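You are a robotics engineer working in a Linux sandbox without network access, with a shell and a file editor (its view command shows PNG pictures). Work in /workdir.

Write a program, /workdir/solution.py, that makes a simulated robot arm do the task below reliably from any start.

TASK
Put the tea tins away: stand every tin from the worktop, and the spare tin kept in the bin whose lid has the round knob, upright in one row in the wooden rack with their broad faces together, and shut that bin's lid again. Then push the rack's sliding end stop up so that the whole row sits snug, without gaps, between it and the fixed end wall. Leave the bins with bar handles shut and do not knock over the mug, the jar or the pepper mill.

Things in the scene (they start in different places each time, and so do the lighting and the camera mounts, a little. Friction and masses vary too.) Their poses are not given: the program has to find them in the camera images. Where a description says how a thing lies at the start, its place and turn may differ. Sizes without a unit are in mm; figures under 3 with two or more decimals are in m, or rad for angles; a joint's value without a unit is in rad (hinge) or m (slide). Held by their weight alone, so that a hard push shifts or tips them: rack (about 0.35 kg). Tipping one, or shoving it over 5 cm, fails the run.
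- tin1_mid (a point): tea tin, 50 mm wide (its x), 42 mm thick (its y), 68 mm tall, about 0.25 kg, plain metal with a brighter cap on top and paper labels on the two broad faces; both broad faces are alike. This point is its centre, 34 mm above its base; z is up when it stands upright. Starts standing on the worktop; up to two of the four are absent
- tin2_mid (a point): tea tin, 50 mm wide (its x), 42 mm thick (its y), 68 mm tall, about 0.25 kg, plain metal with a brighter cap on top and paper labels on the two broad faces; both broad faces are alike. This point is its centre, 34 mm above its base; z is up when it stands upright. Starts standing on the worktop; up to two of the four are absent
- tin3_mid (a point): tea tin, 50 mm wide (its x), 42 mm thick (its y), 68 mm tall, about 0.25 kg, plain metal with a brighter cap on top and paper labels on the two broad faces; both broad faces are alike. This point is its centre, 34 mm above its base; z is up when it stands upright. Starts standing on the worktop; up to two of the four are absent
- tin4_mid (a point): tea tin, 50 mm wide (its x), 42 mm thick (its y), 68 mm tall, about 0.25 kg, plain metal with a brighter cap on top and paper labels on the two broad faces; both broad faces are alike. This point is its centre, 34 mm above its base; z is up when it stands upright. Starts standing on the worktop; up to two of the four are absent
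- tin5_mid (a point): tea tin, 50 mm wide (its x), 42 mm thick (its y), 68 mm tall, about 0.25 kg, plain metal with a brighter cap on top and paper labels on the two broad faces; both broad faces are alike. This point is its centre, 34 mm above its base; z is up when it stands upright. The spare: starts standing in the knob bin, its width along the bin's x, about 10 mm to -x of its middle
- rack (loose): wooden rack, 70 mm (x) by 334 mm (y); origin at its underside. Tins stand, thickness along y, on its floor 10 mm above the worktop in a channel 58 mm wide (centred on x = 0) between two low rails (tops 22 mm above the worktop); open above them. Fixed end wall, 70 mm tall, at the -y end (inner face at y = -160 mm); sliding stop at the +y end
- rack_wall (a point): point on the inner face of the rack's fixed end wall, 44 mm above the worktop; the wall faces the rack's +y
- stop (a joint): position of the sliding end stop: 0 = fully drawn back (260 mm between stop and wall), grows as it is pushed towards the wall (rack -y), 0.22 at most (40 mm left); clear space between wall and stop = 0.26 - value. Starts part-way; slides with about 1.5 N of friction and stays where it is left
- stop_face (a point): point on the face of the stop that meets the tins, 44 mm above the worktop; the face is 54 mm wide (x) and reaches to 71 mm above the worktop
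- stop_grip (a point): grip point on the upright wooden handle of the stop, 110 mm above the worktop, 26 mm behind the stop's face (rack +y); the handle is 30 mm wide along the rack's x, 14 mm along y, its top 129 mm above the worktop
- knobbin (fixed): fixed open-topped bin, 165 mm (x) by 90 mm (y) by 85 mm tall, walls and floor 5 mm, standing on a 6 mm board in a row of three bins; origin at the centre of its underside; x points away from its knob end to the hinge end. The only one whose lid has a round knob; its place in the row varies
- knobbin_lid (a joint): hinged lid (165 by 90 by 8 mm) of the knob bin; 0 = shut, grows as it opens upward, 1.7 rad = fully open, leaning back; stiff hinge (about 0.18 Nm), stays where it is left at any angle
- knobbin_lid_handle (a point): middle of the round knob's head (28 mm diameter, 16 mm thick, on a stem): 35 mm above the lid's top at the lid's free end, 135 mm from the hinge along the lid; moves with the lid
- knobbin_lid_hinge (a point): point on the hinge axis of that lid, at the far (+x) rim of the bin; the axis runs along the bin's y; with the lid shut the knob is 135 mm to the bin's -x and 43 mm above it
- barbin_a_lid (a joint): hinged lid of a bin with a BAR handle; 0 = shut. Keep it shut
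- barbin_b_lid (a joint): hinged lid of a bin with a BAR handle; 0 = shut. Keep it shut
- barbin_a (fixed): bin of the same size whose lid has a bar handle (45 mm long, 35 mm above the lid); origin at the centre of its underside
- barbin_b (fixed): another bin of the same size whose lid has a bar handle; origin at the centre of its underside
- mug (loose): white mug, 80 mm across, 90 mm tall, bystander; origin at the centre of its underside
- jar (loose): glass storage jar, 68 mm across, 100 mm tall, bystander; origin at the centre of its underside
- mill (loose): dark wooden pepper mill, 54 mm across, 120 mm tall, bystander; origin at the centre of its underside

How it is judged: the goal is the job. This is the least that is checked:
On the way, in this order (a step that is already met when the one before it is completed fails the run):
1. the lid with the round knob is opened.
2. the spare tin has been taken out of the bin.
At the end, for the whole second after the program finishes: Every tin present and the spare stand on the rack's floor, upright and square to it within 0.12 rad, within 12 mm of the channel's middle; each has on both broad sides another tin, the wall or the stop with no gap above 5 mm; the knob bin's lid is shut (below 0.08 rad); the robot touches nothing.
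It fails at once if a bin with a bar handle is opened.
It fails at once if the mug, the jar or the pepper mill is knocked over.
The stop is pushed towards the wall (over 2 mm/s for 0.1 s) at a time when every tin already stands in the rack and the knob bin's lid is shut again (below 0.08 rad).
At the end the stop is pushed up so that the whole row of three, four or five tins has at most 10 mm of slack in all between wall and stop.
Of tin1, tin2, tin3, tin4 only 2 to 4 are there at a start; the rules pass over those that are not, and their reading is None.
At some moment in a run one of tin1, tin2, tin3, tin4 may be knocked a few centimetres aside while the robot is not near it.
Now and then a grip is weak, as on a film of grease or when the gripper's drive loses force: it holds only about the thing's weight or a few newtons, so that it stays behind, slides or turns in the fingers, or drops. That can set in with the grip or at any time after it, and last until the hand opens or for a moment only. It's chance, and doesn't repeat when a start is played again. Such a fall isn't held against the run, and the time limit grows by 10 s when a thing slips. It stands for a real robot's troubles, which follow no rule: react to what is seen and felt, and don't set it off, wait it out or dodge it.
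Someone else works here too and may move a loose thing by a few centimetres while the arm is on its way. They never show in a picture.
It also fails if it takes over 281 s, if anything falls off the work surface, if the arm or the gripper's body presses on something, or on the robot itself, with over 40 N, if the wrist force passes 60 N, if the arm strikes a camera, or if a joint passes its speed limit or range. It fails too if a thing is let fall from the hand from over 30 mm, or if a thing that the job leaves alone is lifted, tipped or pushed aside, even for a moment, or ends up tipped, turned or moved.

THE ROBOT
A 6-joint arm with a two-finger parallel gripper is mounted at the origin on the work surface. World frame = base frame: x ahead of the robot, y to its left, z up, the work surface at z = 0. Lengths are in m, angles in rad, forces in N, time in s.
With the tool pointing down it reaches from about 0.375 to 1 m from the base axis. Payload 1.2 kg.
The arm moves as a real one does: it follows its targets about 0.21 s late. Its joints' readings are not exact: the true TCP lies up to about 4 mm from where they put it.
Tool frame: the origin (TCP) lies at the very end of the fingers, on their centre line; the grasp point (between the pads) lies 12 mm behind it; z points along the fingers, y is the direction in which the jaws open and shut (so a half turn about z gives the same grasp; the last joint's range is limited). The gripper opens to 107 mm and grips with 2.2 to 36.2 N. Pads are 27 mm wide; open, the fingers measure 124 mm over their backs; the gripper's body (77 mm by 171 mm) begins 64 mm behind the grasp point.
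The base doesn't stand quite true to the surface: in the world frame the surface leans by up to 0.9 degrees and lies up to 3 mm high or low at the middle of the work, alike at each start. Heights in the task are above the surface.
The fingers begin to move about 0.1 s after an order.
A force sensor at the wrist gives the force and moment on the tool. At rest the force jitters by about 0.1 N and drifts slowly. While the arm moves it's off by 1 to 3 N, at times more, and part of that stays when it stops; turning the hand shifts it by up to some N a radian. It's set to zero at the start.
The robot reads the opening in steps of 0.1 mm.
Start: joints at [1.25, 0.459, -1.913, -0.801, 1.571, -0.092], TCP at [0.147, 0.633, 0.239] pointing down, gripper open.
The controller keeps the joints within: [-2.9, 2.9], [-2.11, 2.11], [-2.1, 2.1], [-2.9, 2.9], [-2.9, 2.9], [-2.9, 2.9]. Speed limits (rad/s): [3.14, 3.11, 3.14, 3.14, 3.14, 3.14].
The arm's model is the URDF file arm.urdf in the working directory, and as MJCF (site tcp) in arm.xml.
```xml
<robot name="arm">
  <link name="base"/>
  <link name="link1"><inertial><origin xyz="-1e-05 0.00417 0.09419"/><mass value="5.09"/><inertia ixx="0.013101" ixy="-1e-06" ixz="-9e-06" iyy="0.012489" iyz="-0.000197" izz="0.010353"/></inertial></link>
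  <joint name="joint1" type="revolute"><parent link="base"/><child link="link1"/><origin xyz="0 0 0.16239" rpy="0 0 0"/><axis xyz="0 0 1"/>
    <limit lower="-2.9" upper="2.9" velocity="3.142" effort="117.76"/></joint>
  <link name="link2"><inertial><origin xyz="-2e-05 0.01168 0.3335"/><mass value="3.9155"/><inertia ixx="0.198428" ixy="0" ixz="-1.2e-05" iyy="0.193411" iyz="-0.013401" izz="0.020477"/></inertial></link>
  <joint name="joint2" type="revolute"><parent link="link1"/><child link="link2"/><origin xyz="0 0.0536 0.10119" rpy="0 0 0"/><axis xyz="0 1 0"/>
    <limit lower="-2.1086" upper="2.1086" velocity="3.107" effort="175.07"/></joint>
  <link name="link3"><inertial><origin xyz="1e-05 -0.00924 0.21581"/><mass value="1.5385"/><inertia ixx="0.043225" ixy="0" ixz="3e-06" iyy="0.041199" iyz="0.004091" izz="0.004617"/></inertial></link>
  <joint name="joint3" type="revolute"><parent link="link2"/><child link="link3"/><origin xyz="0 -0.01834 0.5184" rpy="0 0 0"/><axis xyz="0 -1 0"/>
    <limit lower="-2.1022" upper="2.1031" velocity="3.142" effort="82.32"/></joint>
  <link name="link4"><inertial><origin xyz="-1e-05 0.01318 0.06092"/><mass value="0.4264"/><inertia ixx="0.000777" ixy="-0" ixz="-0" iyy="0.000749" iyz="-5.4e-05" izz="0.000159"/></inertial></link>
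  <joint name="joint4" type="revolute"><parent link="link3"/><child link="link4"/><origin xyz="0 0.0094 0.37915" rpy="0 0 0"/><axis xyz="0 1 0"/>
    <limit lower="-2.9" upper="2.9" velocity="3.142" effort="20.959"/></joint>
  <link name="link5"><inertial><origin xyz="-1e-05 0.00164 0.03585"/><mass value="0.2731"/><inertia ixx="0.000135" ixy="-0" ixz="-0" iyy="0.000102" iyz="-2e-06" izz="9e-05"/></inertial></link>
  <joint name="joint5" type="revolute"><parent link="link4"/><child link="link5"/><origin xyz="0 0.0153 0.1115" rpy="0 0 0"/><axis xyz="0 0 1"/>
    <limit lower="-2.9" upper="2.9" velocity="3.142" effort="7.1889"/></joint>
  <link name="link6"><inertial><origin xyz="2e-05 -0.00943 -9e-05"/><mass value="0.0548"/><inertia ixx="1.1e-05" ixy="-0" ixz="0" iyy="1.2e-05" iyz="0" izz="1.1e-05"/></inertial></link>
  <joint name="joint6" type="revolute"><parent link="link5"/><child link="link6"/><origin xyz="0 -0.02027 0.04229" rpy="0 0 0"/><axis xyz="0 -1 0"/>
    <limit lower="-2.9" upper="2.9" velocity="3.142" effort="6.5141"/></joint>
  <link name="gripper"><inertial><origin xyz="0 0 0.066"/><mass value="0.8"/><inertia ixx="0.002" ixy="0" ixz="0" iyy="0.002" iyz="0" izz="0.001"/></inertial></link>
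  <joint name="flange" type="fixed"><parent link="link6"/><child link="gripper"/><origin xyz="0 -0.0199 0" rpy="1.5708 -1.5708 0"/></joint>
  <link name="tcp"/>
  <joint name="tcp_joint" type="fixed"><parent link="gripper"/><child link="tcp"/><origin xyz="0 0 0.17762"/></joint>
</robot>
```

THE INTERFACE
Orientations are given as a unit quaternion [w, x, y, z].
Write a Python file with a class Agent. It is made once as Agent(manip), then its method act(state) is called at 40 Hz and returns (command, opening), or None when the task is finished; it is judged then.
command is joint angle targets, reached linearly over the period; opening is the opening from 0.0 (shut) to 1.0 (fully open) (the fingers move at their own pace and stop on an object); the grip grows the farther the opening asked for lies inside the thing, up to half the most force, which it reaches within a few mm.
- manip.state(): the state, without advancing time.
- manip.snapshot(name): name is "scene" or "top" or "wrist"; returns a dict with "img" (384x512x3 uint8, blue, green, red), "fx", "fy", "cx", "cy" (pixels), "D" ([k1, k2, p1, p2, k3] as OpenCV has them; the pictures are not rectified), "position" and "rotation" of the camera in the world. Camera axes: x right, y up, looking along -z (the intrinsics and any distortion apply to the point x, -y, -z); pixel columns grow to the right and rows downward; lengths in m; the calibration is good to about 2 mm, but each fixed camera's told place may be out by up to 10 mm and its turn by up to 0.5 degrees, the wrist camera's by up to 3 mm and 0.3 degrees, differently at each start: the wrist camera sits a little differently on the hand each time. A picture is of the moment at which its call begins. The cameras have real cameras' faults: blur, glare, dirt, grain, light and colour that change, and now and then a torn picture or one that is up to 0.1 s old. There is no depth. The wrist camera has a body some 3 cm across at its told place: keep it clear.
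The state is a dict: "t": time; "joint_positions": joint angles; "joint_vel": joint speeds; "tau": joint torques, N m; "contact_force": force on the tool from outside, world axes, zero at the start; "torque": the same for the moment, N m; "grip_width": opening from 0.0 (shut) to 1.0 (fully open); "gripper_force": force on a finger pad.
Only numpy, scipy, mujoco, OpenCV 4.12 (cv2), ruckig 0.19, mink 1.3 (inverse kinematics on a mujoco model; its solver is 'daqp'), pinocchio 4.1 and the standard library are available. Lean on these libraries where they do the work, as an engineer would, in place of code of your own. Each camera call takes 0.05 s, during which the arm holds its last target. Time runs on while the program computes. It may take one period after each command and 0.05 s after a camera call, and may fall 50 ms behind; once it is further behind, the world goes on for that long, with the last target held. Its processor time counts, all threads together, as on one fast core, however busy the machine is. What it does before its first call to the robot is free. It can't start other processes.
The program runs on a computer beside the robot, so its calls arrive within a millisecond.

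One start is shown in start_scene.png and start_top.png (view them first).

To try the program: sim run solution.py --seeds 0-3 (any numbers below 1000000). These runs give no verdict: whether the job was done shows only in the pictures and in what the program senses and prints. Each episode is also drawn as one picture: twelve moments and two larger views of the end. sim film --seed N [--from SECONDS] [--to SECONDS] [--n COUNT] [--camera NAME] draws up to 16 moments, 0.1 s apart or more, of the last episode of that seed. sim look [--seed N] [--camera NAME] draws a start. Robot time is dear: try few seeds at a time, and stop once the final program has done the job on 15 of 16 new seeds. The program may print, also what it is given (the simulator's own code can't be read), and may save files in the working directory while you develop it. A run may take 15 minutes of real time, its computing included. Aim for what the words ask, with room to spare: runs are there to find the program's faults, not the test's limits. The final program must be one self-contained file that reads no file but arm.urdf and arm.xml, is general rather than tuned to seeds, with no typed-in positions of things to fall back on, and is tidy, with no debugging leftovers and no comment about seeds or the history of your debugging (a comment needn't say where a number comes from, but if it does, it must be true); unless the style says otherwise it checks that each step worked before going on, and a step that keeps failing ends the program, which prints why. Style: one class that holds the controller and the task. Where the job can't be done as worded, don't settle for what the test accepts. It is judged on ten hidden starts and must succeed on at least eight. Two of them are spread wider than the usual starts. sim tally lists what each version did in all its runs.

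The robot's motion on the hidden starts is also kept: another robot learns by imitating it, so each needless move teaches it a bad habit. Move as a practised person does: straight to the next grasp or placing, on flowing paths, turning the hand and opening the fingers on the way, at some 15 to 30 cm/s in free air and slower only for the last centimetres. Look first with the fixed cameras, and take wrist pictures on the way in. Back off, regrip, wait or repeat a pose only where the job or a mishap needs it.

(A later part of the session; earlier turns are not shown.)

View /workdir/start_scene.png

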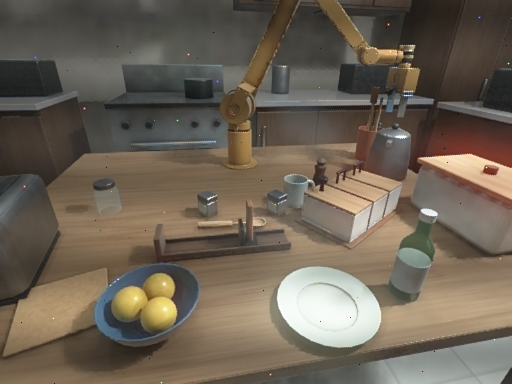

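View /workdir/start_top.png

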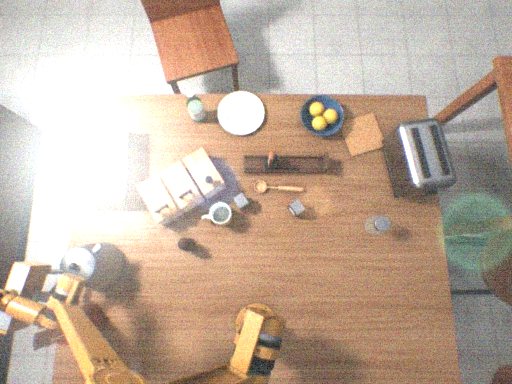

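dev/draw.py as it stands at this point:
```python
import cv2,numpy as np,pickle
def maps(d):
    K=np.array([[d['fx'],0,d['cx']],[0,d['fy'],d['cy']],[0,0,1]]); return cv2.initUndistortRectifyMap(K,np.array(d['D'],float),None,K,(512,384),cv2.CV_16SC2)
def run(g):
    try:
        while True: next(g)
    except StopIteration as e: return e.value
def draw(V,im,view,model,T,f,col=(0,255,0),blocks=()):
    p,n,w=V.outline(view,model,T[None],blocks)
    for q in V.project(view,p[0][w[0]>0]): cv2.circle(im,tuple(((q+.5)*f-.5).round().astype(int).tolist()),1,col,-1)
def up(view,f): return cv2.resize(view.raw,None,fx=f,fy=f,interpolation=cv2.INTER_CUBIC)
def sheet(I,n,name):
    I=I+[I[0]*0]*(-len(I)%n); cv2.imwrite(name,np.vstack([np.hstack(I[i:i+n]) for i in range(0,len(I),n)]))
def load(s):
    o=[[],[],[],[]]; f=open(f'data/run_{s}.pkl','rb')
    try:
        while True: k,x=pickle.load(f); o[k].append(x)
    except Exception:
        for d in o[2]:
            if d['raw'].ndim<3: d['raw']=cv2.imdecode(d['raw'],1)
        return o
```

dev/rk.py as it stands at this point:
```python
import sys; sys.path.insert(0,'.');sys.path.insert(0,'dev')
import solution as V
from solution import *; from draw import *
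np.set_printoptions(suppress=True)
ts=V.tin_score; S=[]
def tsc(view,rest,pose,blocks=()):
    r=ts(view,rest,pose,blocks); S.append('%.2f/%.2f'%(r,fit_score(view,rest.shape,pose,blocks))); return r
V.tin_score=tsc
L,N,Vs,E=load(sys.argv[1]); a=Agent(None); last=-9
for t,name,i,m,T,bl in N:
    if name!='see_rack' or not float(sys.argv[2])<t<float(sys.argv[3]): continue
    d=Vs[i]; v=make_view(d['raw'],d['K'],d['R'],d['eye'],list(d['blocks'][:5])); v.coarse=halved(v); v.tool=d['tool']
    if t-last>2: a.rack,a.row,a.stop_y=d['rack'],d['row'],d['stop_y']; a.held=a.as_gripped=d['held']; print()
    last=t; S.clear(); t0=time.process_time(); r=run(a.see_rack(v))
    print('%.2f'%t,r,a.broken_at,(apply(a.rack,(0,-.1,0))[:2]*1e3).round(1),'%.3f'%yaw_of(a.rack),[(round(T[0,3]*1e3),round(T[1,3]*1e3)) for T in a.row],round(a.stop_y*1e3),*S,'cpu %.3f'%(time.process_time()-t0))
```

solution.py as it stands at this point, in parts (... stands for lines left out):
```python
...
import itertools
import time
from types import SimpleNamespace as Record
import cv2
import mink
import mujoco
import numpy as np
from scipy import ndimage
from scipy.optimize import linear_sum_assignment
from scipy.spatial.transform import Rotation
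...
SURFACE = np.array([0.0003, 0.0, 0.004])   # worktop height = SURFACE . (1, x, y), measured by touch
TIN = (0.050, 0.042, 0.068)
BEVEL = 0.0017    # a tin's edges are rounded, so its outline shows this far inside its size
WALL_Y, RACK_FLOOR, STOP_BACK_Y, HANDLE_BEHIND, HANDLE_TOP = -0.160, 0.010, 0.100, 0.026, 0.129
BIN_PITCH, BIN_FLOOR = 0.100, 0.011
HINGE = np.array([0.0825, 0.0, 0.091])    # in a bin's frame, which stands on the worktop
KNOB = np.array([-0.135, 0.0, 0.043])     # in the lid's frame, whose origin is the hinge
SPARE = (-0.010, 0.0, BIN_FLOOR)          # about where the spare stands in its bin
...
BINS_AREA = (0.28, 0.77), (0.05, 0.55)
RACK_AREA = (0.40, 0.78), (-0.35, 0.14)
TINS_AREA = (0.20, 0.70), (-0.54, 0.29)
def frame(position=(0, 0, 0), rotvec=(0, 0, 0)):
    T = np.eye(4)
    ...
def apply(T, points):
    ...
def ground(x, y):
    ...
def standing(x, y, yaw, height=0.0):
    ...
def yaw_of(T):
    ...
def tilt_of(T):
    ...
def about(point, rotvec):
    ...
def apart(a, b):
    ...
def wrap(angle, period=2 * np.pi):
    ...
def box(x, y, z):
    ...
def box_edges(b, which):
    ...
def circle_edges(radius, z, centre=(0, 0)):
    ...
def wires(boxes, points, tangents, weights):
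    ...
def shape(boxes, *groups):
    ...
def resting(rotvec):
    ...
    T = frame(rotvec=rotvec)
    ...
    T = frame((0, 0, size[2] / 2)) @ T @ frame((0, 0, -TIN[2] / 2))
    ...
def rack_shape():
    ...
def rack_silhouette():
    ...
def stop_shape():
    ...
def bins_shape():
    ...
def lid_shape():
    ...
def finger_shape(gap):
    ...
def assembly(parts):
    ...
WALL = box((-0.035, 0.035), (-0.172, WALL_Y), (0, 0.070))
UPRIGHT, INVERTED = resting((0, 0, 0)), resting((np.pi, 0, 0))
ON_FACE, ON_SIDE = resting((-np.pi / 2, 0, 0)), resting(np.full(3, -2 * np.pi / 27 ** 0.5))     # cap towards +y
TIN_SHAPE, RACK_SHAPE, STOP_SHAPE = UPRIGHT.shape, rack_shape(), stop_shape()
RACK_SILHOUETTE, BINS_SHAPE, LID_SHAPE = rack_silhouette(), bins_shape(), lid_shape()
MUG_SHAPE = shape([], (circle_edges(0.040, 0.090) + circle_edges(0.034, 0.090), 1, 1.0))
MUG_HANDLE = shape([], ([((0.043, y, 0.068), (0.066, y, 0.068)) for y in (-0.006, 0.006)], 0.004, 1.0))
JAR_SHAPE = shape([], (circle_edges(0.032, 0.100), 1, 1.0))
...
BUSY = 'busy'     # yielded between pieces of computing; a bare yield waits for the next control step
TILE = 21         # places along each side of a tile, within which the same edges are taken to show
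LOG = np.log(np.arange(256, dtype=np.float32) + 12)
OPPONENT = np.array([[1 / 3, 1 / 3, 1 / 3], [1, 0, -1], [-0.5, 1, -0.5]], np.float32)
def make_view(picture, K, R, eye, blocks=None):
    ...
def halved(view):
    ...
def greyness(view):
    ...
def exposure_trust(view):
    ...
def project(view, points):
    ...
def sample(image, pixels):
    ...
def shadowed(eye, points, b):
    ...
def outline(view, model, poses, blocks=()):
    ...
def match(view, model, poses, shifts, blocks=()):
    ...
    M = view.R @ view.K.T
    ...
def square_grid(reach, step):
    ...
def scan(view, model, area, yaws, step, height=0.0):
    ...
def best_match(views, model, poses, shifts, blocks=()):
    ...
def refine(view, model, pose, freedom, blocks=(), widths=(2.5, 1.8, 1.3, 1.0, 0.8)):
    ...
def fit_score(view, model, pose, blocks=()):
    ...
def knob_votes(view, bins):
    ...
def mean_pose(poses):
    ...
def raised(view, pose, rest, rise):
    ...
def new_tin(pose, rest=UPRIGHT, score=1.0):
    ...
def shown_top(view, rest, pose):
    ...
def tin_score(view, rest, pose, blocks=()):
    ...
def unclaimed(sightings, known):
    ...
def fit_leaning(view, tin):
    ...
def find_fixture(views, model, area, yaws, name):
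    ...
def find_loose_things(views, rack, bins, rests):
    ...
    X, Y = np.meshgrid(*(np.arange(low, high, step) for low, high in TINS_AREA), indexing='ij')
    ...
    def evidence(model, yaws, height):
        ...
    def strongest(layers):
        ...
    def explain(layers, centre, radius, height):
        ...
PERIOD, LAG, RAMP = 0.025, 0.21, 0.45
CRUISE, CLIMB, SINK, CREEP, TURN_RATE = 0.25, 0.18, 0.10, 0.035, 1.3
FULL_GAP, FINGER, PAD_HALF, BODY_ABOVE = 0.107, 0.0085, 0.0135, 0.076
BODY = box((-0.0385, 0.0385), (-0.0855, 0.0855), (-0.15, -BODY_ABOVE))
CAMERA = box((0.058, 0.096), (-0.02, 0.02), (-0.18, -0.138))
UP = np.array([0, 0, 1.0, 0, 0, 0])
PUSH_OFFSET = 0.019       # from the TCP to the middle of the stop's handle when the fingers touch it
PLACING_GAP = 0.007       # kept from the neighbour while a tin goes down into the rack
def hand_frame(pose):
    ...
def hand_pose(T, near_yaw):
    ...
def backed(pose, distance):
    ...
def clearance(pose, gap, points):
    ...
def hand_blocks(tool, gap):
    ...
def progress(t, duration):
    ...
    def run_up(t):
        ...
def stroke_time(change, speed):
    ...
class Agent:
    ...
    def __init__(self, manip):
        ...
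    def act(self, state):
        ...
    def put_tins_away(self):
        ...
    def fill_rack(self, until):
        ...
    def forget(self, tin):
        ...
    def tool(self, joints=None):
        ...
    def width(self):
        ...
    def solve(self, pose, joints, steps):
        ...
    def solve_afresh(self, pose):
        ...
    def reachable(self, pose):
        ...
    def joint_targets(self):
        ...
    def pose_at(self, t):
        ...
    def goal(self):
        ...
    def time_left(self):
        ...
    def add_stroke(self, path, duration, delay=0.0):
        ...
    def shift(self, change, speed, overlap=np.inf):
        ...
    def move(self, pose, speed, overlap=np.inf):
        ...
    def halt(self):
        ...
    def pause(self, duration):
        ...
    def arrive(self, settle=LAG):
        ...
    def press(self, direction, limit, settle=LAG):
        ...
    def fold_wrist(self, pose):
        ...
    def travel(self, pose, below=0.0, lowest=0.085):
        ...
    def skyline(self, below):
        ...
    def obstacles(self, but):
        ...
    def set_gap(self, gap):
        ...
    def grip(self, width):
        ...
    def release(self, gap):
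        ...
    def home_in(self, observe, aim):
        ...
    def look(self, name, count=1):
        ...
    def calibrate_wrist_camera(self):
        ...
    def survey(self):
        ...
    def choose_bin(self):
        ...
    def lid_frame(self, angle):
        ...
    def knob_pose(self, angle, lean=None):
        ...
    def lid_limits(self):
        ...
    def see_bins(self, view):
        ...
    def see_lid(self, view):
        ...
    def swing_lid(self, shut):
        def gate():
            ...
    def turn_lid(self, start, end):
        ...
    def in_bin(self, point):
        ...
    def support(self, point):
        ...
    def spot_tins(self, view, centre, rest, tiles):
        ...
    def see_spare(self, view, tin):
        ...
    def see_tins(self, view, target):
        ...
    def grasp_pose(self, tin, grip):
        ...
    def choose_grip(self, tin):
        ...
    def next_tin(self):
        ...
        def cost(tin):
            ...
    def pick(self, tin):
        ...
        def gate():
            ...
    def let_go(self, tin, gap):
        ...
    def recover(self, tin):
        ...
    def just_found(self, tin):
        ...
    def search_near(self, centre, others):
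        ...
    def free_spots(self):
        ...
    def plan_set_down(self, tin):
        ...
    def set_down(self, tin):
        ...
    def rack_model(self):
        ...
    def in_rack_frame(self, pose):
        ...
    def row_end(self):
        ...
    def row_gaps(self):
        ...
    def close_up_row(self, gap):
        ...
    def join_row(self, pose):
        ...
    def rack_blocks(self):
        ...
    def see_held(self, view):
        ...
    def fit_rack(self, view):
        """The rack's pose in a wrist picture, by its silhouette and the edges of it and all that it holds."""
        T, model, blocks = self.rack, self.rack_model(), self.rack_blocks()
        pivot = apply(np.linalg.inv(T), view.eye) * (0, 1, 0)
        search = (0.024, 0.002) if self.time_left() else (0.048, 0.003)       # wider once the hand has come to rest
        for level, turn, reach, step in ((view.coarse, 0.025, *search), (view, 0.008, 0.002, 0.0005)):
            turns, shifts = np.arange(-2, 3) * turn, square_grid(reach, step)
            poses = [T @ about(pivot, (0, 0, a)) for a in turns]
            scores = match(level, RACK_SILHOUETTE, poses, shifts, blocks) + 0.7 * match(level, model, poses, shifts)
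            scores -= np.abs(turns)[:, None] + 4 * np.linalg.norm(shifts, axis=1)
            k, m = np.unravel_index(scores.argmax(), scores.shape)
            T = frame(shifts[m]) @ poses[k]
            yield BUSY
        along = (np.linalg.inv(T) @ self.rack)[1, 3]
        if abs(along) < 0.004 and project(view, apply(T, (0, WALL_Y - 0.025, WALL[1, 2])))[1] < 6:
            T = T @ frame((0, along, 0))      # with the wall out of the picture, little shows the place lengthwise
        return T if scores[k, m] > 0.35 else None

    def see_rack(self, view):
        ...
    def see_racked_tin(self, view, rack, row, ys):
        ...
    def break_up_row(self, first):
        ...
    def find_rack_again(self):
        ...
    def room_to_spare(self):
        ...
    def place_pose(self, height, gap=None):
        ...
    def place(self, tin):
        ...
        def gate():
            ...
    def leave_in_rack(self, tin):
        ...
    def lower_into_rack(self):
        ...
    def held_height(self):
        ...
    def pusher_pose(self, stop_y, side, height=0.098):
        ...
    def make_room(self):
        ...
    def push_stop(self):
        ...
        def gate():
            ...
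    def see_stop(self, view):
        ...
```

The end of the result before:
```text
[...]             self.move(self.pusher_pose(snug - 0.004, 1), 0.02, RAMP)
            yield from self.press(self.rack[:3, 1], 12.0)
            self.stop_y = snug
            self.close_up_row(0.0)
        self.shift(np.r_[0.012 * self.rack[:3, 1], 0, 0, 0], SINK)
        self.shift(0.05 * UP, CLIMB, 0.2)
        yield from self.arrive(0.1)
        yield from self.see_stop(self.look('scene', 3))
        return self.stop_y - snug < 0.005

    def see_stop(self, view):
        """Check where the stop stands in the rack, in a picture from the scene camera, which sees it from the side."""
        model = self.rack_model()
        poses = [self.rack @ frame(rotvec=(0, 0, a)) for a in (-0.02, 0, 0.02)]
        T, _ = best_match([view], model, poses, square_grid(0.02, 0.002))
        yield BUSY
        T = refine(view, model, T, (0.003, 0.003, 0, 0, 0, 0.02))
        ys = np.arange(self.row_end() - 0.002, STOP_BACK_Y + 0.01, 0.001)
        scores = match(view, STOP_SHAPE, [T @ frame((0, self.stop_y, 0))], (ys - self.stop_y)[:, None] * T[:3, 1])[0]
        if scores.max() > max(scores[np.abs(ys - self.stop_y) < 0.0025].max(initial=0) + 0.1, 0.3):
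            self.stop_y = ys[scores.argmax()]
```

```bash
cd /workdir && cp solution.py dev/sol_d635.py && cat > dev/mv2.py <<'E'
import sys; sys.path.insert(0,'.');sys.path.insert(0,'dev')
from solution import *; from draw import *
import collections
C=collections.Counter(); cpu=[]
for sd in sys.argv[1:]:
  L,N,Vs,E=load(sd); a=Agent(None)
  R=[(t,i,T) for t,n,i,m,T,b in N if n=='see_rack']; groups=[]
  for r in R:
    if not groups or r[0]-groups[-1][-1][0]>2: groups.append([])
    groups[-1].append(r)
  for g in groups[:3]:
    o=[]
    for k in range(-1,8):
      amp=0 if k<0 else .035
      d=Vs[g[0][1]]; a.rack=frame((amp*np.cos(k*.785),amp*np.sin(k*.785),0))@d['rack']@frame(rotvec=(0,0,.06*(k%3-1)*(k>=0))); a.row,a.stop_y=d['row'],d['stop_y']; a.held=a.as_gripped=d['held']; s=''
      for j,(t,i,T) in enumerate(g+g[-1:]*3):
        a.time_left=lambda:float(j<len(g))
        d=Vs[i]; v=make_view(d['raw'],d['K'],d['R'],d['eye'],list(d['blocks'][:5])); v.coarse=halved(v); v.tool=d['tool']
        t0=time.process_time(); r=run(a.see_rack(v)); cpu.append((k<0,time.process_time()-t0)); e=apart(apply(a.rack,(0,-.12,0)),apply(g[-1][2],(0,-.12,0)))*1e3
        s+='%d,'%e if r else ('x,' if a.broken_at is None else 'b,')
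      o.append(s); C['miss' if not r else 'ok' if e<4 else 'false']+=1
    print(sd,len(a.row),' | '.join(o))
print(C, np.mean([c for n,c in cpu if n]), np.max([c for n,c in cpu]))
E
OPENBLAS_NUM_THREADS=1 python dev/mv2.py 25 111 29 37 41 6 902 26; nproc
```

```text
25 0 0,0,0,0,0, | 0,0,0,0,0, | 0,0,0,0,0, | x,31,31,31,31, | x,x,12,0,0, | 13,0,0,0,0, | 0,0,0,0,0, | 10,0,0,0,0, | 0,0,0,0,0,
25 1 0,0,0,0,0, | 2,0,0,0,0, | 0,0,0,0,0, | x,b,1,1,1, | 6,0,0,0,0, | 7,0,0,0,0, | 1,1,1,1,1, | b,10,0,0,0, | 0,0,0,0,0,
25 2 1,0,0,0,0,0, | 2,0,0,0,0,0, | 0,0,0,0,0,0, | x,40,40,40,40,40, | 5,3,1,0,0,0, | 9,1,0,0,0,0, | 0,0,0,0,0,0, | x,b,40,40,40,40, | 0,0,0,0,0,0,
111 0 0,0,0,0,0, | 0,0,0,0,0, | 0,0,0,0,0, | 18,12,0,0,0, | x,x,0,0,0, | x,x,0,0,0, | 3,0,0,0,0, | 35,x,0,0,0, | 9,0,0,0,0,
111 1 2,0,0,0,0,0, | 2,1,0,0,0,0, | 2,1,0,0,0,0, | x,x,42,42,42,42, | x,x,x,0,0,0, | 13,1,0,0,0,0, | 3,1,0,0,0,0, | x,11,0,0,0,0, | 3,1,0,0,0,0,
111 2 1,0,0,0,0,0, | 1,0,0,0,0,0, | 1,0,0,0,0,0, | x,40,40,40,40,40, | x,5,0,0,0,0, | 8,0,0,0,0,0, | 1,0,0,0,0,0, | x,b,b,0,0,0, | 1,0,0,0,0,0,
29 0 3,0,0,0,0, | x,4,0,0,0, | 14,0,0,0,0, | 15,0,0,0,0, | x,14,0,0,0, | 5,0,0,0,0, | 9,0,0,0,0, | 18,0,0,0,0, | x,x,0,0,0,
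29 1 2,2,0,0,0,0, | 1,1,0,0,0,0, | 1,1,0,0,0,0, | 12,6,0,0,0,0, | 6,1,0,0,0,0, | b,x,b,0,0,0, | 2,2,0,0,0,0, | x,x,x,2,0,0, | 1,1,0,0,0,0,
29 2 b,1,1,0,0,0,0, | x,1,0,0,0,0,0, | b,0,0,0,0,0,0, | x,x,b,b,0,0,0, | x,6,3,1,1,1,1, | b,9,3,1,1,0,0, | b,1,0,0,0,0,0, | x,39,39,39,39,39,39, | b,0,0,0,0,0,0,
37 0 2,1,0,0,0,0,0, | x,x,x,x,0,0,0, | x,x,x,x,0,0,0, | 13,1,0,0,0,0,0, | 13,1,0,0,0,0,0, | 2,1,0,0,0,0,0, | 2,1,0,0,0,0,0, | 8,1,0,0,0,0,0, | x,x,x,x,2,0,0,
37 1 1,0,0,0,0, | 3,0,0,0,0, | 9,12,12,12,12, | 12,13,13,13,13, | 14,14,14,14,14, | 13,14,14,14,14, | 39,b,b,b,b, | 33,9,0,0,0, | 41,b,b,b,b,
37 2 0,0,0,0,0, | 0,0,0,0,0, | 0,0,0,0,0, | x,13,b,b,b, | x,14,13,13,13, | 8,0,0,0,0, | 0,0,0,0,0, | x,b,0,0,0, | 0,0,0,0,0,
41 0 1,0,0,0,0, | 1,0,0,0,0, | 1,0,0,0,0, | 22,12,12,12,12, | x,x,32,32,32, | 15,0,0,0,0, | 1,0,0,0,0, | 11,0,0,0,0, | 10,0,0,0,0,
41 1 0,0,0,0,0,0, | 1,0,0,0,0,0, | 0,0,0,0,0,0, | x,x,41,43,b,b, | 11,0,0,0,0,0, | 10,0,0,0,0,0, | 1,1,0,0,0,0, | x,10,10,10,10,10, | 0,0,0,0,0,0,
41 2 0,0,0,0, | x,2,2,2, | 1,1,1,1, | b,b,b,b, | b,b,b,b, | x,2,2,2, | 1,1,1,1, | 39,39,39,39, | 1,1,1,1,
6 0 2,1,1,1,1, | x,x,3,2,2, | x,x,1,1,1, | x,x,16,1,1, | 2,1,1,1,1, | 4,2,2,2,2, | x,x,2,1,1, | x,x,2,2,2, | x,x,1,1,1,
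6 1 1,1,0,0,0,0, | 2,0,0,0,0,0, | 2,1,0,0,0,0, | b,b,x,5,0,0, | b,5,0,0,0,0, | x,x,x,0,0,0, | 0,1,0,0,0,0, | x,x,x,3,0,0, | 0,1,0,0,0,0,
6 2 0,0,0,0, | x,0,0,0, | 33,33,33,33, | 34,34,34,34, | 1,1,1,1, | x,1,1,1, | 25,26,26,26, | 35,35,35,35, | 0,0,0,0,
902 0 1,0,1,1,1,1, | x,x,x,1,1,1, | x,x,x,1,1,1, | x,x,x,1,1,1, | 4,0,1,1,1,1, | 1,1,1,1,1,1, | 1,0,1,1,1,1, | 6,0,1,1,1,1, | x,x,x,1,1,1,
902 1 4,1,0,0,0,0, | x,0,0,0,0,0, | 2,1,0,0,0,0, | x,b,b,0,0,0, | 7,1,0,0,0,0, | x,x,8,0,0,0, | x,1,0,0,0,0, | x,38,38,38,38,0, | 3,1,0,0,0,0,
902 1 2,1,0,0,0,0,0,0,0,0,0, | 1,1,0,0,0,0,0,0,0,0,0, | 2,1,1,0,0,0,0,0,0,0,0, | b,x,x,x,x,x,x,x,1,1,1, | 7,1,1,0,0,0,0,0,0,0,0, | 8,1,1,0,0,0,0,0,0,0,0, | 2,1,1,0,0,0,0,0,0,0,0, | x,x,x,x,x,x,x,x,1,1,1, | 2,1,1,0,0,0,0,0,0,0,0,
26 0 0,0,0,0,0, | 3,0,0,0,0, | 1,0,0,0,0, | x,x,x,x,x, | 4,0,0,0,0, | 6,0,0,0,0, | 0,0,0,0,0, | 6,0,0,0,0, | 0,0,0,0,0,
26 1 1,0,0,0,0, | 2,0,0,0,0, | 3,0,0,0,0, | b,b,0,0,0, | 6,0,0,0,0, | x,8,0,0,0, | 2,0,0,0,0, | 34,8,0,0,0, | 30,4,1,0,0,
26 2 0,1,0,0, | x,2,2,1, | 2,2,2,2, | 28,28,28,28, | 2,2,2,2, | x,1,1,1, | 5,2,2,2, | 39,40,40,40, | 25,25,25,25,
Counter({'ok': 187, 'false': 22, 'miss': 7}) 0.032225331503703714 0.05735740999999983
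4
```

```bash
cd /workdir && cat dev/ed.py; python - <<'E'
exec(open('dev/ed.py').read())
rep("""        search = (0.024, 0.002) if self.time_left() else (0.048, 0.003)       # wider once the hand has come to rest
        for level, turn, reach, step in ((view.coarse, 0.025, *search), (view, 0.008, 0.002, 0.0005)):
            turns, shifts = np.arange(-2, 3) * turn, square_grid(reach, step)
""","""        for level, turns, shifts in ((view.coarse, np.arange(-3, 4) * 0.025, square_grid(0.045, 0.0025)),
                                     (view, np.arange(-2, 3) * 0.008, square_grid(0.002, 0.0005))):
""")
rep("4 * np.linalg.norm(shifts, axis=1)\n","4 * np.minimum(np.linalg.norm(shifts, axis=1), 0.02)\n")
save()
E
export OPENBLAS_NUM_THREADS=1; python dev/mv2.py 25 111 29 37 41 6 902 26; python dev/rk.py 902 50 57
```

```text
s=open('/workdir/solution.py').read()
def rep(a,b):
    global s
    assert s.count(a)>=1,a
    s=s.replace(a,b)
def between(a,b,new):
    global s
    i=s.index(a); j=s.index(b,i) if b else len(s); s=s[:i]+new+s[j:]
def save(): open('/workdir/solution.py','w').write(s)
25 0 0,0,0,0,0, | 0,0,0,0,0, | 0,0,0,0,0, | 0,0,0,0,0, | 0,0,0,0,0, | 0,0,0,0,0, | 0,0,0,0,0, | 0,0,0,0,0, | 0,0,0,0,0,
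25 1 0,0,0,0,0, | 0,0,0,0,0, | 0,0,0,0,0, | 1,0,0,0,0, | 0,0,0,0,0, | 0,0,0,0,0, | 1,0,0,0,0, | 0,0,0,0,0, | 0,0,0,0,0,
25 2 1,0,0,0,0,0, | 1,0,0,0,0,0, | 1,0,0,0,0,0, | 1,0,0,0,0,0, | 1,0,0,0,0,0, | 0,0,0,0,0,0, | 0,0,0,0,0,0, | 0,0,0,0,0,0, | 0,0,0,0,0,0,
111 0 0,0,0,0,0, | 0,0,0,0,0, | 0,0,0,0,0, | 0,0,0,0,0, | 0,0,0,0,0, | 0,0,0,0,0, | 0,0,0,0,0, | 0,0,0,0,0, | 0,0,0,0,0,
111 1 2,0,0,0,0,0, | 2,1,0,0,0,0, | 2,0,0,0,0,0, | 4,1,0,0,0,0, | 1,1,0,0,0,0, | 2,0,0,0,0,0, | 3,1,0,0,0,0, | 2,1,0,0,0,0, | 3,1,0,0,0,0,
111 2 1,0,0,0,0,0, | 1,0,0,0,0,0, | 1,0,0,0,0,0, | 1,0,0,0,0,0, | 1,0,0,0,0,0, | 1,0,0,0,0,0, | 1,0,0,0,0,0, | 1,0,0,0,0,0, | 1,0,0,0,0,0,
29 0 2,1,0,0,0, | 2,1,0,0,0, | 15,1,0,0,0, | 15,1,0,0,0, | 3,0,0,0,0, | 2,1,0,0,0, | 2,1,0,0,0, | 3,0,0,0,0, | 2,1,0,0,0,
29 1 2,2,0,0,0,0, | 2,1,0,0,0,0, | 2,2,0,0,0,0, | 2,1,0,0,0,0, | 2,2,0,0,0,0, | 2,2,0,0,0,0, | 2,2,0,0,0,0, | 2,1,0,0,0,0, | 2,1,0,0,0,0,
29 2 b,1,0,0,0,0,0, | b,1,0,0,0,0,0, | b,0,0,0,0,0,0, | b,1,0,0,0,0,0, | b,1,0,0,0,0,0, | b,1,0,0,0,0,0, | b,1,0,0,0,0,0, | b,39,39,39,39,39,39, | b,0,0,0,0,0,0,
37 0 2,1,0,0,0,0,0, | 2,1,0,0,0,0,0, | 12,1,0,0,0,0,0, | 13,1,0,0,0,0,0, | 13,1,0,0,0,0,0, | 2,2,0,0,0,0,0, | 13,1,0,0,0,0,0, | 3,1,0,0,0,0,0, | 2,1,0,0,0,0,0,
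37 1 1,0,0,0,0, | 1,0,0,0,0, | 12,12,12,12,12, | 9,12,13,13,13, | 2,0,0,0,0, | 2,0,0,0,0, | 39,b,b,b,b, | 39,b,b,b,b, | 2,0,0,0,0,
37 2 0,0,0,0,0, | 0,0,0,0,0, | 0,0,0,0,0, | 0,0,0,0,0, | 0,0,0,0,0, | 1,0,0,0,0, | 1,0,0,0,0, | 0,0,0,0,0, | 0,0,0,0,0,
41 0 1,0,0,0,0, | 1,0,0,0,0, | 1,0,0,0,0, | 1,0,0,0,0, | 1,0,0,0,0, | 1,0,0,0,0, | 1,0,0,0,0, | 11,0,0,0,0, | 10,0,0,0,0,
41 1 0,0,0,0,0,0, | 0,0,0,0,0,0, | 1,0,0,0,0,0, | 2,0,0,0,0,0, | 0,0,0,0,0,0, | 1,0,0,0,0,0, | 1,1,0,0,0,0, | 2,0,0,0,0,0, | 0,0,0,0,0,0,
41 2 0,0,0,0, | 2,2,2,2, | 1,1,1,1, | b,b,b,b, | b,b,b,b, | 2,2,2,2, | 1,1,1,1, | 1,1,1,1, | 1,1,1,1,
6 0 2,2,2,2,2, | 2,1,1,1,1, | 2,1,1,1,1, | 2,1,1,1,1, | 2,1,1,1,1, | 2,2,2,2,2, | 2,2,2,2,2, | 2,1,1,1,1, | 2,1,1,1,1,
6 1 1,1,0,0,0,0, | 1,1,0,0,0,0, | 1,1,0,0,0,0, | 1,1,0,0,0,0, | 2,1,0,0,0,0, | 1,1,0,0,0,0, | 1,1,0,0,0,0, | 3,1,0,0,0,0, | 1,1,0,0,0,0,
6 2 0,0,0,0, | 6,1,1,1, | 25,25,25,25, | 34,34,34,34, | 1,1,1,1, | 6,6,6,6, | 7,7,0,0, | 6,1,1,1, | 1,1,1,1,
902 0 1,0,1,1,1,1, | 1,0,1,1,1,1, | 0,0,1,1,1,1, | 1,0,1,1,1,1, | 0,0,1,1,1,1, | 1,1,1,1,1,1, | 0,0,1,1,1,1, | 0,0,1,1,1,1, | 1,0,1,1,1,1,
902 1 4,1,0,0,0,0, | 6,1,0,0,0,0, | 4,1,0,0,0,0, | 4,1,0,0,0,0, | 5,1,0,0,0,0, | 3,1,0,0,0,0, | x,1,0,0,0,0, | 7,1,0,0,0,0, | 4,1,0,0,0,0,
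902 1 2,1,0,0,0,0,0,0,0,0,0, | 2,1,1,0,0,0,0,0,0,0,0, | 2,1,1,0,0,0,0,0,0,0,0, | 2,1,1,0,0,0,0,0,0,0,0, | 2,1,1,0,0,0,0,0,0,0,0, | 2,1,0,0,0,0,0,0,0,0,0, | 2,1,1,0,0,0,0,0,0,0,0, | 2,1,1,1,0,0,0,0,0,0,0, | 2,1,1,0,0,0,1,1,1,1,1,
26 0 0,0,0,0,0, | 0,0,0,0,0, | 0,0,0,0,0, | 0,0,0,0,0, | 0,0,0,0,0, | 0,0,0,0,0, | 0,0,0,0,0, | 0,0,0,0,0, | 0,0,0,0,0,
26 1 1,0,0,0,0, | 1,0,0,0,0, | 3,0,0,0,0, | 2,0,0,0,0, | 2,0,0,0,0, | 2,0,0,0,0, | 2,0,0,0,0, | 22,0,0,0,0, | 19,0,0,0,0,
26 2 1,0,1,0, | 1,1,1,1, | 35,35,35,35, | 27,27,27,27, | 25,25,25,25, | 5,2,2,2, | 5,2,2,2, | 39,40,40,40, | 6,2,2,2,
Counter({'ok': 202, 'false': 10, 'miss': 4}) 0.05045120385925896 0.07966593600000138

55.28 True None [ 586.2 -326.2] -0.124 [(0, -137), (-3, -86)] 1 0.81/0.81 0.86/0.86 cpu 0.067
55.51 True None [ 587.2 -326.2] -0.124 [(1, -137), (-2, -87)] 1 0.86/0.86 0.76/0.76 cpu 0.074
55.66 True None [ 587.9 -326.2] -0.132 [(1, -137), (-3, -86)] 1 0.87/0.87 0.80/0.80 cpu 0.070
55.81 True None [ 588.7 -326.3] -0.124 [(0, -137), (-3, -87)] 1 0.90/0.90 0.78/0.78 cpu 0.072
55.96 True None [ 588.7 -326.3] -0.124 [(0, -137), (-3, -88)] 1 0.91/0.91 0.78/0.78 cpu 0.073
56.11 True None [ 589.1 -326.4] -0.124 [(0, -137), (-3, -87)] 1 0.92/0.92 0.75/0.75 cpu 0.067
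56.26 True None [ 588.2 -326.3] -0.099 [(0, -137), (-2, -87)] 1 0.93/0.93 0.79/0.79 cpu 0.065
```

```bash
cd /workdir && cat dev/off.py; sed -n 420,535p solution.py; sim --help | head -40
```

```bash
cd /workdir && sed -n 956,1146p solution.py
```

```text
import sys,pickle,time; sys.path.insert(0,'.');sys.path.insert(0,'dev')
from solution import *; import solution as V; from draw import *
np.set_printoptions(suppress=True,precision=3,linewidth=200)
class M:
    def __init__(s,d): s.d=d; s.i=0
    def state(s): return s.d['st']
    def snapshot(s,n): s.i+=1; return s.d[n][s.i%len(s.d[n])]
O=[];TT=[];I=[]
for sd in range(int(sys.argv[1]),int(sys.argv[2])):
    d=pickle.load(open(f'data/cap_{sd}.pkl','rb')); a=Agent(M(d))
    def g():
        yield from a.calibrate_wrist_camera(); yield from a.survey()
    a.task=g(); t=0
    while a.act(dict(d['st'],t=t)) is not None: t+=.025
    O.append([*a.rack[:2,3],yaw_of(a.rack),np.linalg.norm(apply(a.rack,(0,-.139,0))[:2]),*a.bins[:2,3],yaw_of(a.bins),np.linalg.norm(apply(a.bin,HINGE)[:2]),*a.lid_plan,*np.ravel([b.pose[:2,3] for b in a.bystanders])])
    TT+=[x.pose[:2,3] for x in a.tins]
    print(sd,[round(float(x.score),2) for x in a.tins],end='; ')
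    v=a.first_top_view; im=up(v,1.5)
    for x in a.tins: draw(V,im,v,UPRIGHT.outline,x.pose,1.5)
    for b in a.bystanders: draw(V,im,v,b.shape,b.pose,1.5,(0,0,255))
    draw(V,im,v,a.rack_model(),a.rack,1.5,(255,0,0)); cv2.circle(im,tuple((project(v,apply(a.lid_frame(0),KNOB))*1.5).astype(int).tolist()),12,(0,255,255))
    im=im[130:430,170:640].copy(); cv2.putText(im,str(sd),(5,25),0,.8,(0,0,255),2); I.append(im)
O=np.array(O); print('\n',O.min(0),'\n',O.max(0),'\n',np.min(TT,0),np.max(TT,0),np.sort(np.linalg.norm(TT,axis=1))[[0,-1]])
sheet(I[-24:],4,'pics/w.png')
            del kept[np.argmin(distances)]
    return kept


def fit_leaning(view, tin):
    """Let a fallen tin tilt, in case it has come to rest against something; keeps the better fit."""
    best, top = tin.score + 0.05, (0, 0, tin.rest.size[2])
    for tilt in itertools.product(np.arange(-3, 4) * 0.15, repeat=2):
        T = tin.pose @ about(top, (*tilt, 0))
        lowest = apply(T, tin.rest.top * (1.5, 1.5, 0))[:, 2].min()
        T = raised(view, T, tin.rest, tin.pose[2, 3] - lowest)
        T, _ = best_match([view], tin.rest.shape, [T], square_grid(0.003, 0.001))
        T = refine(view, tin.rest.shape, T, (0.002, 0.002, 0.002, 0.05, 0.05, 0.08), widths=(1.8, 1.2, 0.8))
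        score = tin_score(view, tin.rest, T)
        if score > best and tilt_of(T) > 0.1:
            best, found = score, T
        yield BUSY
    if best > tin.score + 0.05:
        tin.pose, tin.score = found, best - 0.05


def find_fixture(views, model, area, yaws, name):
    """Pose of a large thing as each fixed camera sees it (a generator)."""
    step, total = 0.008, 0
    for view in views:
        total = total + ndimage.maximum_filter((yield from scan(view, model, area, yaws, step)), (1, 4, 4))
    k, i, j = np.unravel_index(total.argmax(), total.shape)
    if total[k, i, j] < 0.6:
        raise RuntimeError(f'the {name} cannot be found')
    poses = [standing(area[0][0] + i * step, area[1][0] + j * step, yaws[k] + a) for a in np.arange(-3, 4) * 0.02]
    return [refine(view, model, best_match([view], model, poses, square_grid(0.024, 0.003))[0],
                   (0.01, 0.01, 0, 0, 0, 0.05)) for view in views]


def find_loose_things(views, rack, bins, rests):
    """Mug and jar, and the tins on the worktop, by their outlines and grey tops in both fixed views (a generator)."""
    step = 0.004
    X, Y = np.meshgrid(*(np.arange(low, high, step) for low, high in TINS_AREA), indexing='ij')
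    spots = np.stack([X, Y, SURFACE[0] + SURFACE[1] * X + SURFACE[2] * Y], -1)
    free = np.ones(X.shape, bool)
    for T, half in ((rack, (0.05, 0.18)), (bins, (0.1, 0.16))):
        free &= (np.abs(apply(np.linalg.inv(T), spots))[..., :2] > half).any(-1)
    greys, trusts = [], []
    for view in views:
        greys.append(greyness(view))
        trusts.append(sample(exposure_trust(view), project(view, spots + (0, 0, 0.05))))
        yield BUSY

    def evidence(model, yaws, height):
        layers = []
        for view, grey in zip(views, greys):
            edges = (yield from scan(view, model, TINS_AREA, yaws, step))[:, :X.shape[0], :X.shape[1]]
            top = ndimage.uniform_filter(sample(grey, project(view, spots + (0, 0, height))), 7)
            layers.append([cv2.dilate(e + 0.4 * top, np.ones((3, 3))) for e in edges])
            yield BUSY
        return np.array(layers)

    def strongest(layers):
        total = sum(layer * trust for layer, trust in zip(layers, trusts)) / sum(trusts) * free
        k, i, j = np.unravel_index(total.argmax(), total.shape)
        return k, spots[i, j], total[k, i, j]

    def explain(layers, centre, radius, height):
        """A thing that is found no longer counts as a tin at another place along the same sight line."""
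        for view, layer in zip(views, layers):
            ray = spots + (0, 0, TIN[2]) - view.eye
            for z in np.linspace(0.03, height, 4):
                behind = apart(view.eye + ray * (centre[2] + z - view.eye[2]) / ray[..., 2:], centre) < radius
                layer[:, behind] = np.minimum(layer[:, behind], 0.5)

    kinds, rims, pairs = ((MUG_SHAPE, 0.040, 0.090), (JAR_SHAPE, 0.034, 0.100)), [], []
    for model, _, height in kinds:
        rims.append((yield from evidence(model, [0.0], height)))
    for first in (0, 1):      # each rim is a fair match for the other, so try giving either the first choice
        one = strongest(rims[first])
        other = strongest(rims[1 - first] * (apart(spots, one[1]) > 0.06))
        pairs.append((other, one) if first else (one, other))
    bystanders = []
    for (model, radius, height), (_, centre, _) in zip(kinds, max(pairs, key=lambda pair: pair[0][2] + pair[1][2])):
        bystanders.append(Record(pose=standing(*centre[:2], 0), shape=model, points=model.points * (1.04, 1.04, 1),
                                 radius=radius, height=height))
        free &= apart(spots, centre) > radius + 0.018
    mug = bystanders[0]
    mug.pose, _ = best_match(views[:1], assembly([(MUG_SHAPE, frame()), (MUG_HANDLE, frame())]),
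                             [mug.pose @ frame(rotvec=(0, 0, a)) for a in np.arange(48) * np.pi / 24],
                             square_grid(0.006, 0.002))
    mug.points = np.vstack([mug.points, MUG_HANDLE.points])

    yaws, layers, tins = np.arange(12) * np.pi / 12, [], []
    for rest in rests:
        layers.append((yield from evidence(rest.outline, yaws, rest.size[2])))
    layers = np.concatenate(layers, 1)
    for b in bystanders:
        explain(layers, b.pose[:3, 3], b.radius, b.height)
        yield BUSY
    while len(tins) < 3 + len(rests):
        k, centre, score = strongest(layers)
        if score < (0.66 if len(tins) >= 2 else 0.5):
            break
        tins.append(new_tin(standing(*centre[:2], yaws[k % len(yaws)]), rests[k // len(yaws)], score))
        free &= apart(spots, centre) > 0.042
        explain(layers, centre, 0.025, TIN[2])
        yield BUSY
    return bystanders, tins


# ------------------------------------------------------------------ motion
# A hand pose is [x, y, z, yaw, tilt about x, tilt about y]; untilted, the fingers point straight down.

PERIOD, LAG, RAMP = 0.025, 0.21, 0.45
CRUISE, CLIMB, SINK, CREEP, TURN_RATE = 0.25, 0.18, 0.10, 0.035, 1.3
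FULL_GAP, FINGER, PAD_HALF, BODY_ABOVE = 0.107, 0.0085, 0.0135, 0.076
BODY = box((-0.0385, 0.0385), (-0.0855, 0.0855), (-0.15, -BODY_ABOVE))
CAMERA = box((0.058, 0.096), (-0.02, 0.02), (-0.18, -0.138))
UP = np.array([0, 0, 1.0, 0, 0, 0])
PUSH_OFFSET = 0.019       # from the TCP to the middle of the stop's handle when the fingers touch it
usage: sim [-h] {run,look,film,tally} ...

positional arguments:
  {run,look,film,tally}

options:
  -h, --help            show this help message and exit
```

```text
    def see_bins(self, view):
        poses = [self.bins @ frame(rotvec=(0, 0, a)) for a in np.arange(-2, 3) * 0.02]
        T, _ = best_match([view.coarse], BINS_SHAPE, poses, square_grid(0.024, 0.002))
        yield BUSY
        T = refine(view, BINS_SHAPE, T, (0.005, 0.005, 0, 0, 0, 0.03))
        if fit_score(view.coarse, BINS_SHAPE, T) < 0.35:
            return False
        self.bins, chosen = T, self.votes.argmax()
        self.votes[chosen] += knob_votes(view, T)[chosen]
        if self.votes.argmax() != chosen:
            self.lid_plan = None
        self.choose_bin()
        return True

    def see_lid(self, view):
        """Check the lid's angle by its outline and its dark knob, near where it was left."""
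        low, high = max(self.lid_angle - self.lid_doubt, -0.01), min(self.lid_angle + self.lid_doubt, 1.71)
        angles = np.arange(low, high, 0.005)
        lids = np.array([self.lid_frame(a) for a in angles])
        scores = match(view.coarse, LID_SHAPE, lids, np.array([-0.001, 0, 0.001])[:, None] * self.bin[:3, 1]).max(1)
        light = sample(view.colour, project(view, lids[:, :3, :3] @ KNOB + lids[:, :3, 3]))[:, 0]
        scores -= 0.25 * np.clip(light - light.min() - 0.3, 0, 1)
        yield BUSY
        k = (scores - 0.2 * np.abs(angles - self.lid_angle)).argmax()
        if scores[k] > 0.3 and abs(angles[k] - self.lid_angle) > 0.04:
            self.lid_angle = max(angles[k], 0.0)
        return scores[k] > 0.3

    def swing_lid(self, shut):
        def gate():
            return backed(self.knob_pose(self.lid_angle), 0.045 + 0.015 * self.lid_angle)

        for attempt in range(6):
            self.next_gap = 0.05
            if not self.fold and np.linalg.norm((gate() - self.goal())[:3]) > 0.03:
                self.travel(backed(gate(), 0.02))
            self.move(gate(), SINK, RAMP)
            seen = yield from self.home_in(self.see_bins if self.lid_angle == 0 else self.see_lid, gate)
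            if not seen and attempt == 0:
                continue          # look once more; after that, the fingers will tell whether the knob is there
            start, end = self.lid_angle, 0.0 if shut else self.lid_limits()[0]
            self.move(self.knob_pose(start), SINK, RAMP)
            try:
                if not (yield from self.press(UP[:3], 8.0, 0.1)) and (yield from self.grip(0.028)):
                    yield from self.turn_lid(start, end)
            except InterruptedError:
                print(f'The knob slipped from the fingers at {self.now:.1f} s.')
                self.halt()
            self.lid_doubt = 0.12 if self.gripped else 0.35
            yield from self.release(0.05)
            view = self.look('wrist')
            self.move(backed(self.goal(), 0.045), CLIMB)
            yield from self.see_lid(view)
            if self.lid_angle < 0.04 if shut else self.lid_angle > end - 0.07:
                return
        raise RuntimeError('the lid will not ' + ('shut' if shut else 'open'))

    def turn_lid(self, start, end):
        first = self.knob_pose(start)
        self.add_stroke(lambda u: self.knob_pose(start + u * (end - start)) - first, abs(end - start) / 1.0 + RAMP)
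        while self.time_left() > 0.3:
            self.lid_angle = start + (end - start) * progress(self.now - self.strokes[-1].start - LAG,
                                                              self.strokes[-1].duration)
            yield
        yield from self.press(UP[:3], 10.0, 0.15)
        self.lid_angle = end

    # ---- taking a tin

    def in_bin(self, point):
        return self.lid_angle > 0.3 and (np.abs(apply(np.linalg.inv(self.bin), point))[:2] < (0.075, 0.04)).all()

    def support(self, point):
        """Height above the worktop of what a tin at this place would stand on."""
        if self.in_bin(point):
            return BIN_FLOOR
        for T, half, height in ((self.bins, (0.0825, 0.145), 0.099), (self.rack, (0.02, 0.16), RACK_FLOOR)):
            if (np.abs(apply(np.linalg.inv(T), point))[:2] < half).all():
                return height
        return 0.0

    def spot_tins(self, view, centre, rest, tiles):
        """Tins resting in one way that a wrist picture shows about a place, other than those in the row."""
        step, yaws, height = 0.003, np.arange(24) * np.pi / 24, self.support(centre)
        half = tiles * TILE * step / 2
        area = [(c - half, c + half - step) for c in centre[:2]]
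        scores = yield from scan(view.coarse, rest.outline, area, yaws, step, height)
        best = scores.max(0)
        spots = np.moveaxis(np.indices(best.shape), 0, -1) * step + centre[:2] - half
        for T in self.row:
            best[apart(spots, (self.rack @ T)[:3, 3]) < 0.03] = 0
        found, twin = [], np.pi / 2 if rest.size[2] > 0.06 else np.pi
        while len(found) <= tiles and best.max() > 0.33:
            i, j = np.unravel_index(best.argmax(), best.shape)
            best[apart(spots, spots[i, j]) < 0.038] = 0
            T = standing(*spots[i, j], yaws[scores[:, i, j].argmax()], height)
            T = raised(view, T, rest, self.support(T[:3, 3]) - height)
            fits = [refine(view, rest.shape, T @ frame(rotvec=(0, 0, turn)), (0.005, 0.005, 0, 0, 0, 0.1))
                    for turn in (0, twin)]
            found.append(max((new_tin(T, rest, tin_score(view, rest, T)) for T in fits), key=lambda t: t.score))
            yield BUSY
        return [tin for tin in found if tin.score > 0.42 and not self.in_bin(tin.pose[:3, 3])]

    def see_spare(self, view, tin):
        """Update the tin in the bin. It shows faintly, grey on grey, so it is only sought near its known place."""
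        walls = [(self.bin, box((-0.0825, 0.0825), y, (0, HINGE[2]))) for y in ((-0.15, -0.04), (0.04, 0.15))]
        poses, shifts = [tin.pose @ frame(rotvec=(0, 0, a)) for a in np.arange(-4, 5) * 0.05], square_grid(0.018, 0.001)
        scores = match(view, TIN_SHAPE, poses, shifts, walls) - 5 * np.linalg.norm(shifts, axis=1)
        yield BUSY
        k, m = np.unravel_index(scores.argmax(), scores.shape)
        if scores[k, m] > (0.45 if tin.seen else 0.3):
            tin.pose = refine(view, TIN_SHAPE, frame(shifts[m]) @ poses[k], (0.002, 0.002, 0, 0, 0, 0.04), walls,
                              widths=(1.3, 1.0, 0.8))
            tin.seen = True
        return scores[k, m] > 0.25

    def see_tins(self, view, target):
        """Update the tin to be taken and all that stands close by, any of which may have been moved."""
        centre = target.pose[:3, 3]
        for b in self.bystanders:
            if not target.seen and apart(b.pose[:3, 3], centre) < 0.15:
                T, score = best_match([view.coarse], b.shape, [b.pose], square_grid(0.045, 0.002))
                b.pose = T if score > 0.55 else b.pose
        tiles = 1 if target.seen else 3
        found = [f for f in (yield from self.spot_tins(view, centre, UPRIGHT, tiles)) if f.score > 0.5]
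        known = [t for t in self.tins
                 if t is target or t.rest is UPRIGHT and apart(t.pose[:3, 3], centre) < 0.05 * tiles]
        costs = np.array([[min(apart(t.pose[:3, 3], f.pose[:3, 3]), 0.09) for f in found] for t in known])
        target.seen, matched = False, set()
        for i, j in zip(*linear_sum_assignment(costs)):
            if costs[i, j] < (0.09 if found[j].score > 0.6 else 0.025):
                known[i].pose, known[i].score = found[j].pose, 1.0
                target.seen |= known[i] is target
                matched.add(j)
        for j, tin in enumerate(found):
            if j not in matched and tin.score > 0.65 and len(self.tins) + len(self.row) < 5 and all(
                    apart(t.pose[:3, 3], tin.pose[:3, 3]) > 0.07 for t in self.tins):
                self.tins.append(tin)
        return target.seen

    def grasp_pose(self, tin, grip):
        """Jaws across the tin's x, or its y if crosswise, with the least turn of the hand."""
        T = tin.pose @ frame(rotvec=(0, 0, np.pi / 2 * grip.crosswise))
        highest = np.arctan2(T[1, 3], T[0, 3]) - 0.5
        middle = yaw_of(self.bin) - np.pi / 2 if self.in_bin(T[:3, 3]) else min(self.goal()[3], highest - np.pi / 2)
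        yaw = middle + wrap(yaw_of(T) + np.pi / 2 - middle, np.pi)
        hand = T @ frame((0, grip.slide, tin.rest.size[2] - grip.depth), (-grip.lean, 0, 0))
        pose = hand_pose(hand @ hand_frame(np.r_[0, 0, 0, np.pi / 2 * np.sign(wrap(yaw - yaw_of(T))), 0, 0]), yaw)
        if self.in_bin(T[:3, 3]):
            # The folded wrist passes just over the open lid's edge: hold high and lean away from it.
            pose[2] = max(pose[2], self.bin[2, 3] + 0.061)
            pose[4:] -= 0.08 * self.bin[:2, 1]
        return pose

    def choose_grip(self, tin):
        """Set the most usual grip that keeps the hand clear of the tin's neighbours; returns its clearance."""
        if tin.rest is not UPRIGHT:
            width, _, height = tin.rest.size
            grips = [Record(crosswise=False, width=width, lean=lean, depth=height - 0.017, margin=margin, slide=0.008)
                     for lean in (0.7, 0.5, 0.35, 0.2, 0.0) for margin in (0.011, 0.006)]
        else:
            grips = [Record(crosswise=across, width=TIN[across], lean=0.0, depth=depth, margin=margin, slide=slide)
                     for across in (False, True) for slide in (0, -0.009, 0.009)
                     for depth in (0.022, 0.011) for margin in (0.008, 0.004)]
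        if self.in_bin(tin.pose[:3, 3]):
            tin.grip = grips[0]
            return 1.0
        points, best = self.obstacles(tin), (-1.0, grips[0])
        points = points[np.argsort(apart(points, tin.pose[:3, 3]))[:700]]
        for grip in [tin.grip] * (tin.grip is not None) + grips:
            pose = self.grasp_pose(tin, grip)
            room = clearance(pose, grip.width + 2 * grip.margin, points)
            if room > best[0] and (grip.lean == 0 or self.reachable(pose) and self.reachable(backed(pose, 0.05))):
                best = room, grip
                if room > (0.002 if grip is tin.grip else 0.0035):
                    break
        tin.grip = best[1]
        return best[0]

    def next_tin(self):
        """The spare first, then any tin astray in the rack, then the nearest of those easiest to take."""
        def cost(tin):
            x, y, _ = self.in_rack_frame(tin.pose)[:3, 3]
            if self.in_bin(tin.pose[:3, 3]):
                return -2.0
            if abs(x) < 0.055 and -0.17 < y < self.stop_y:
                return y - 1.0
            tin.grip = None
            tight = self.choose_grip(tin) < 0.0035
            unusual = tin.grip.slide != 0 or tin.grip.margin < 0.008 or tin.grip.depth < 0.02
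            return (apart(tin.pose[:3, 3], self.goal()) + 2 * tight + 1.5 * tin.grip.crosswise + 0.5 * unusual
```

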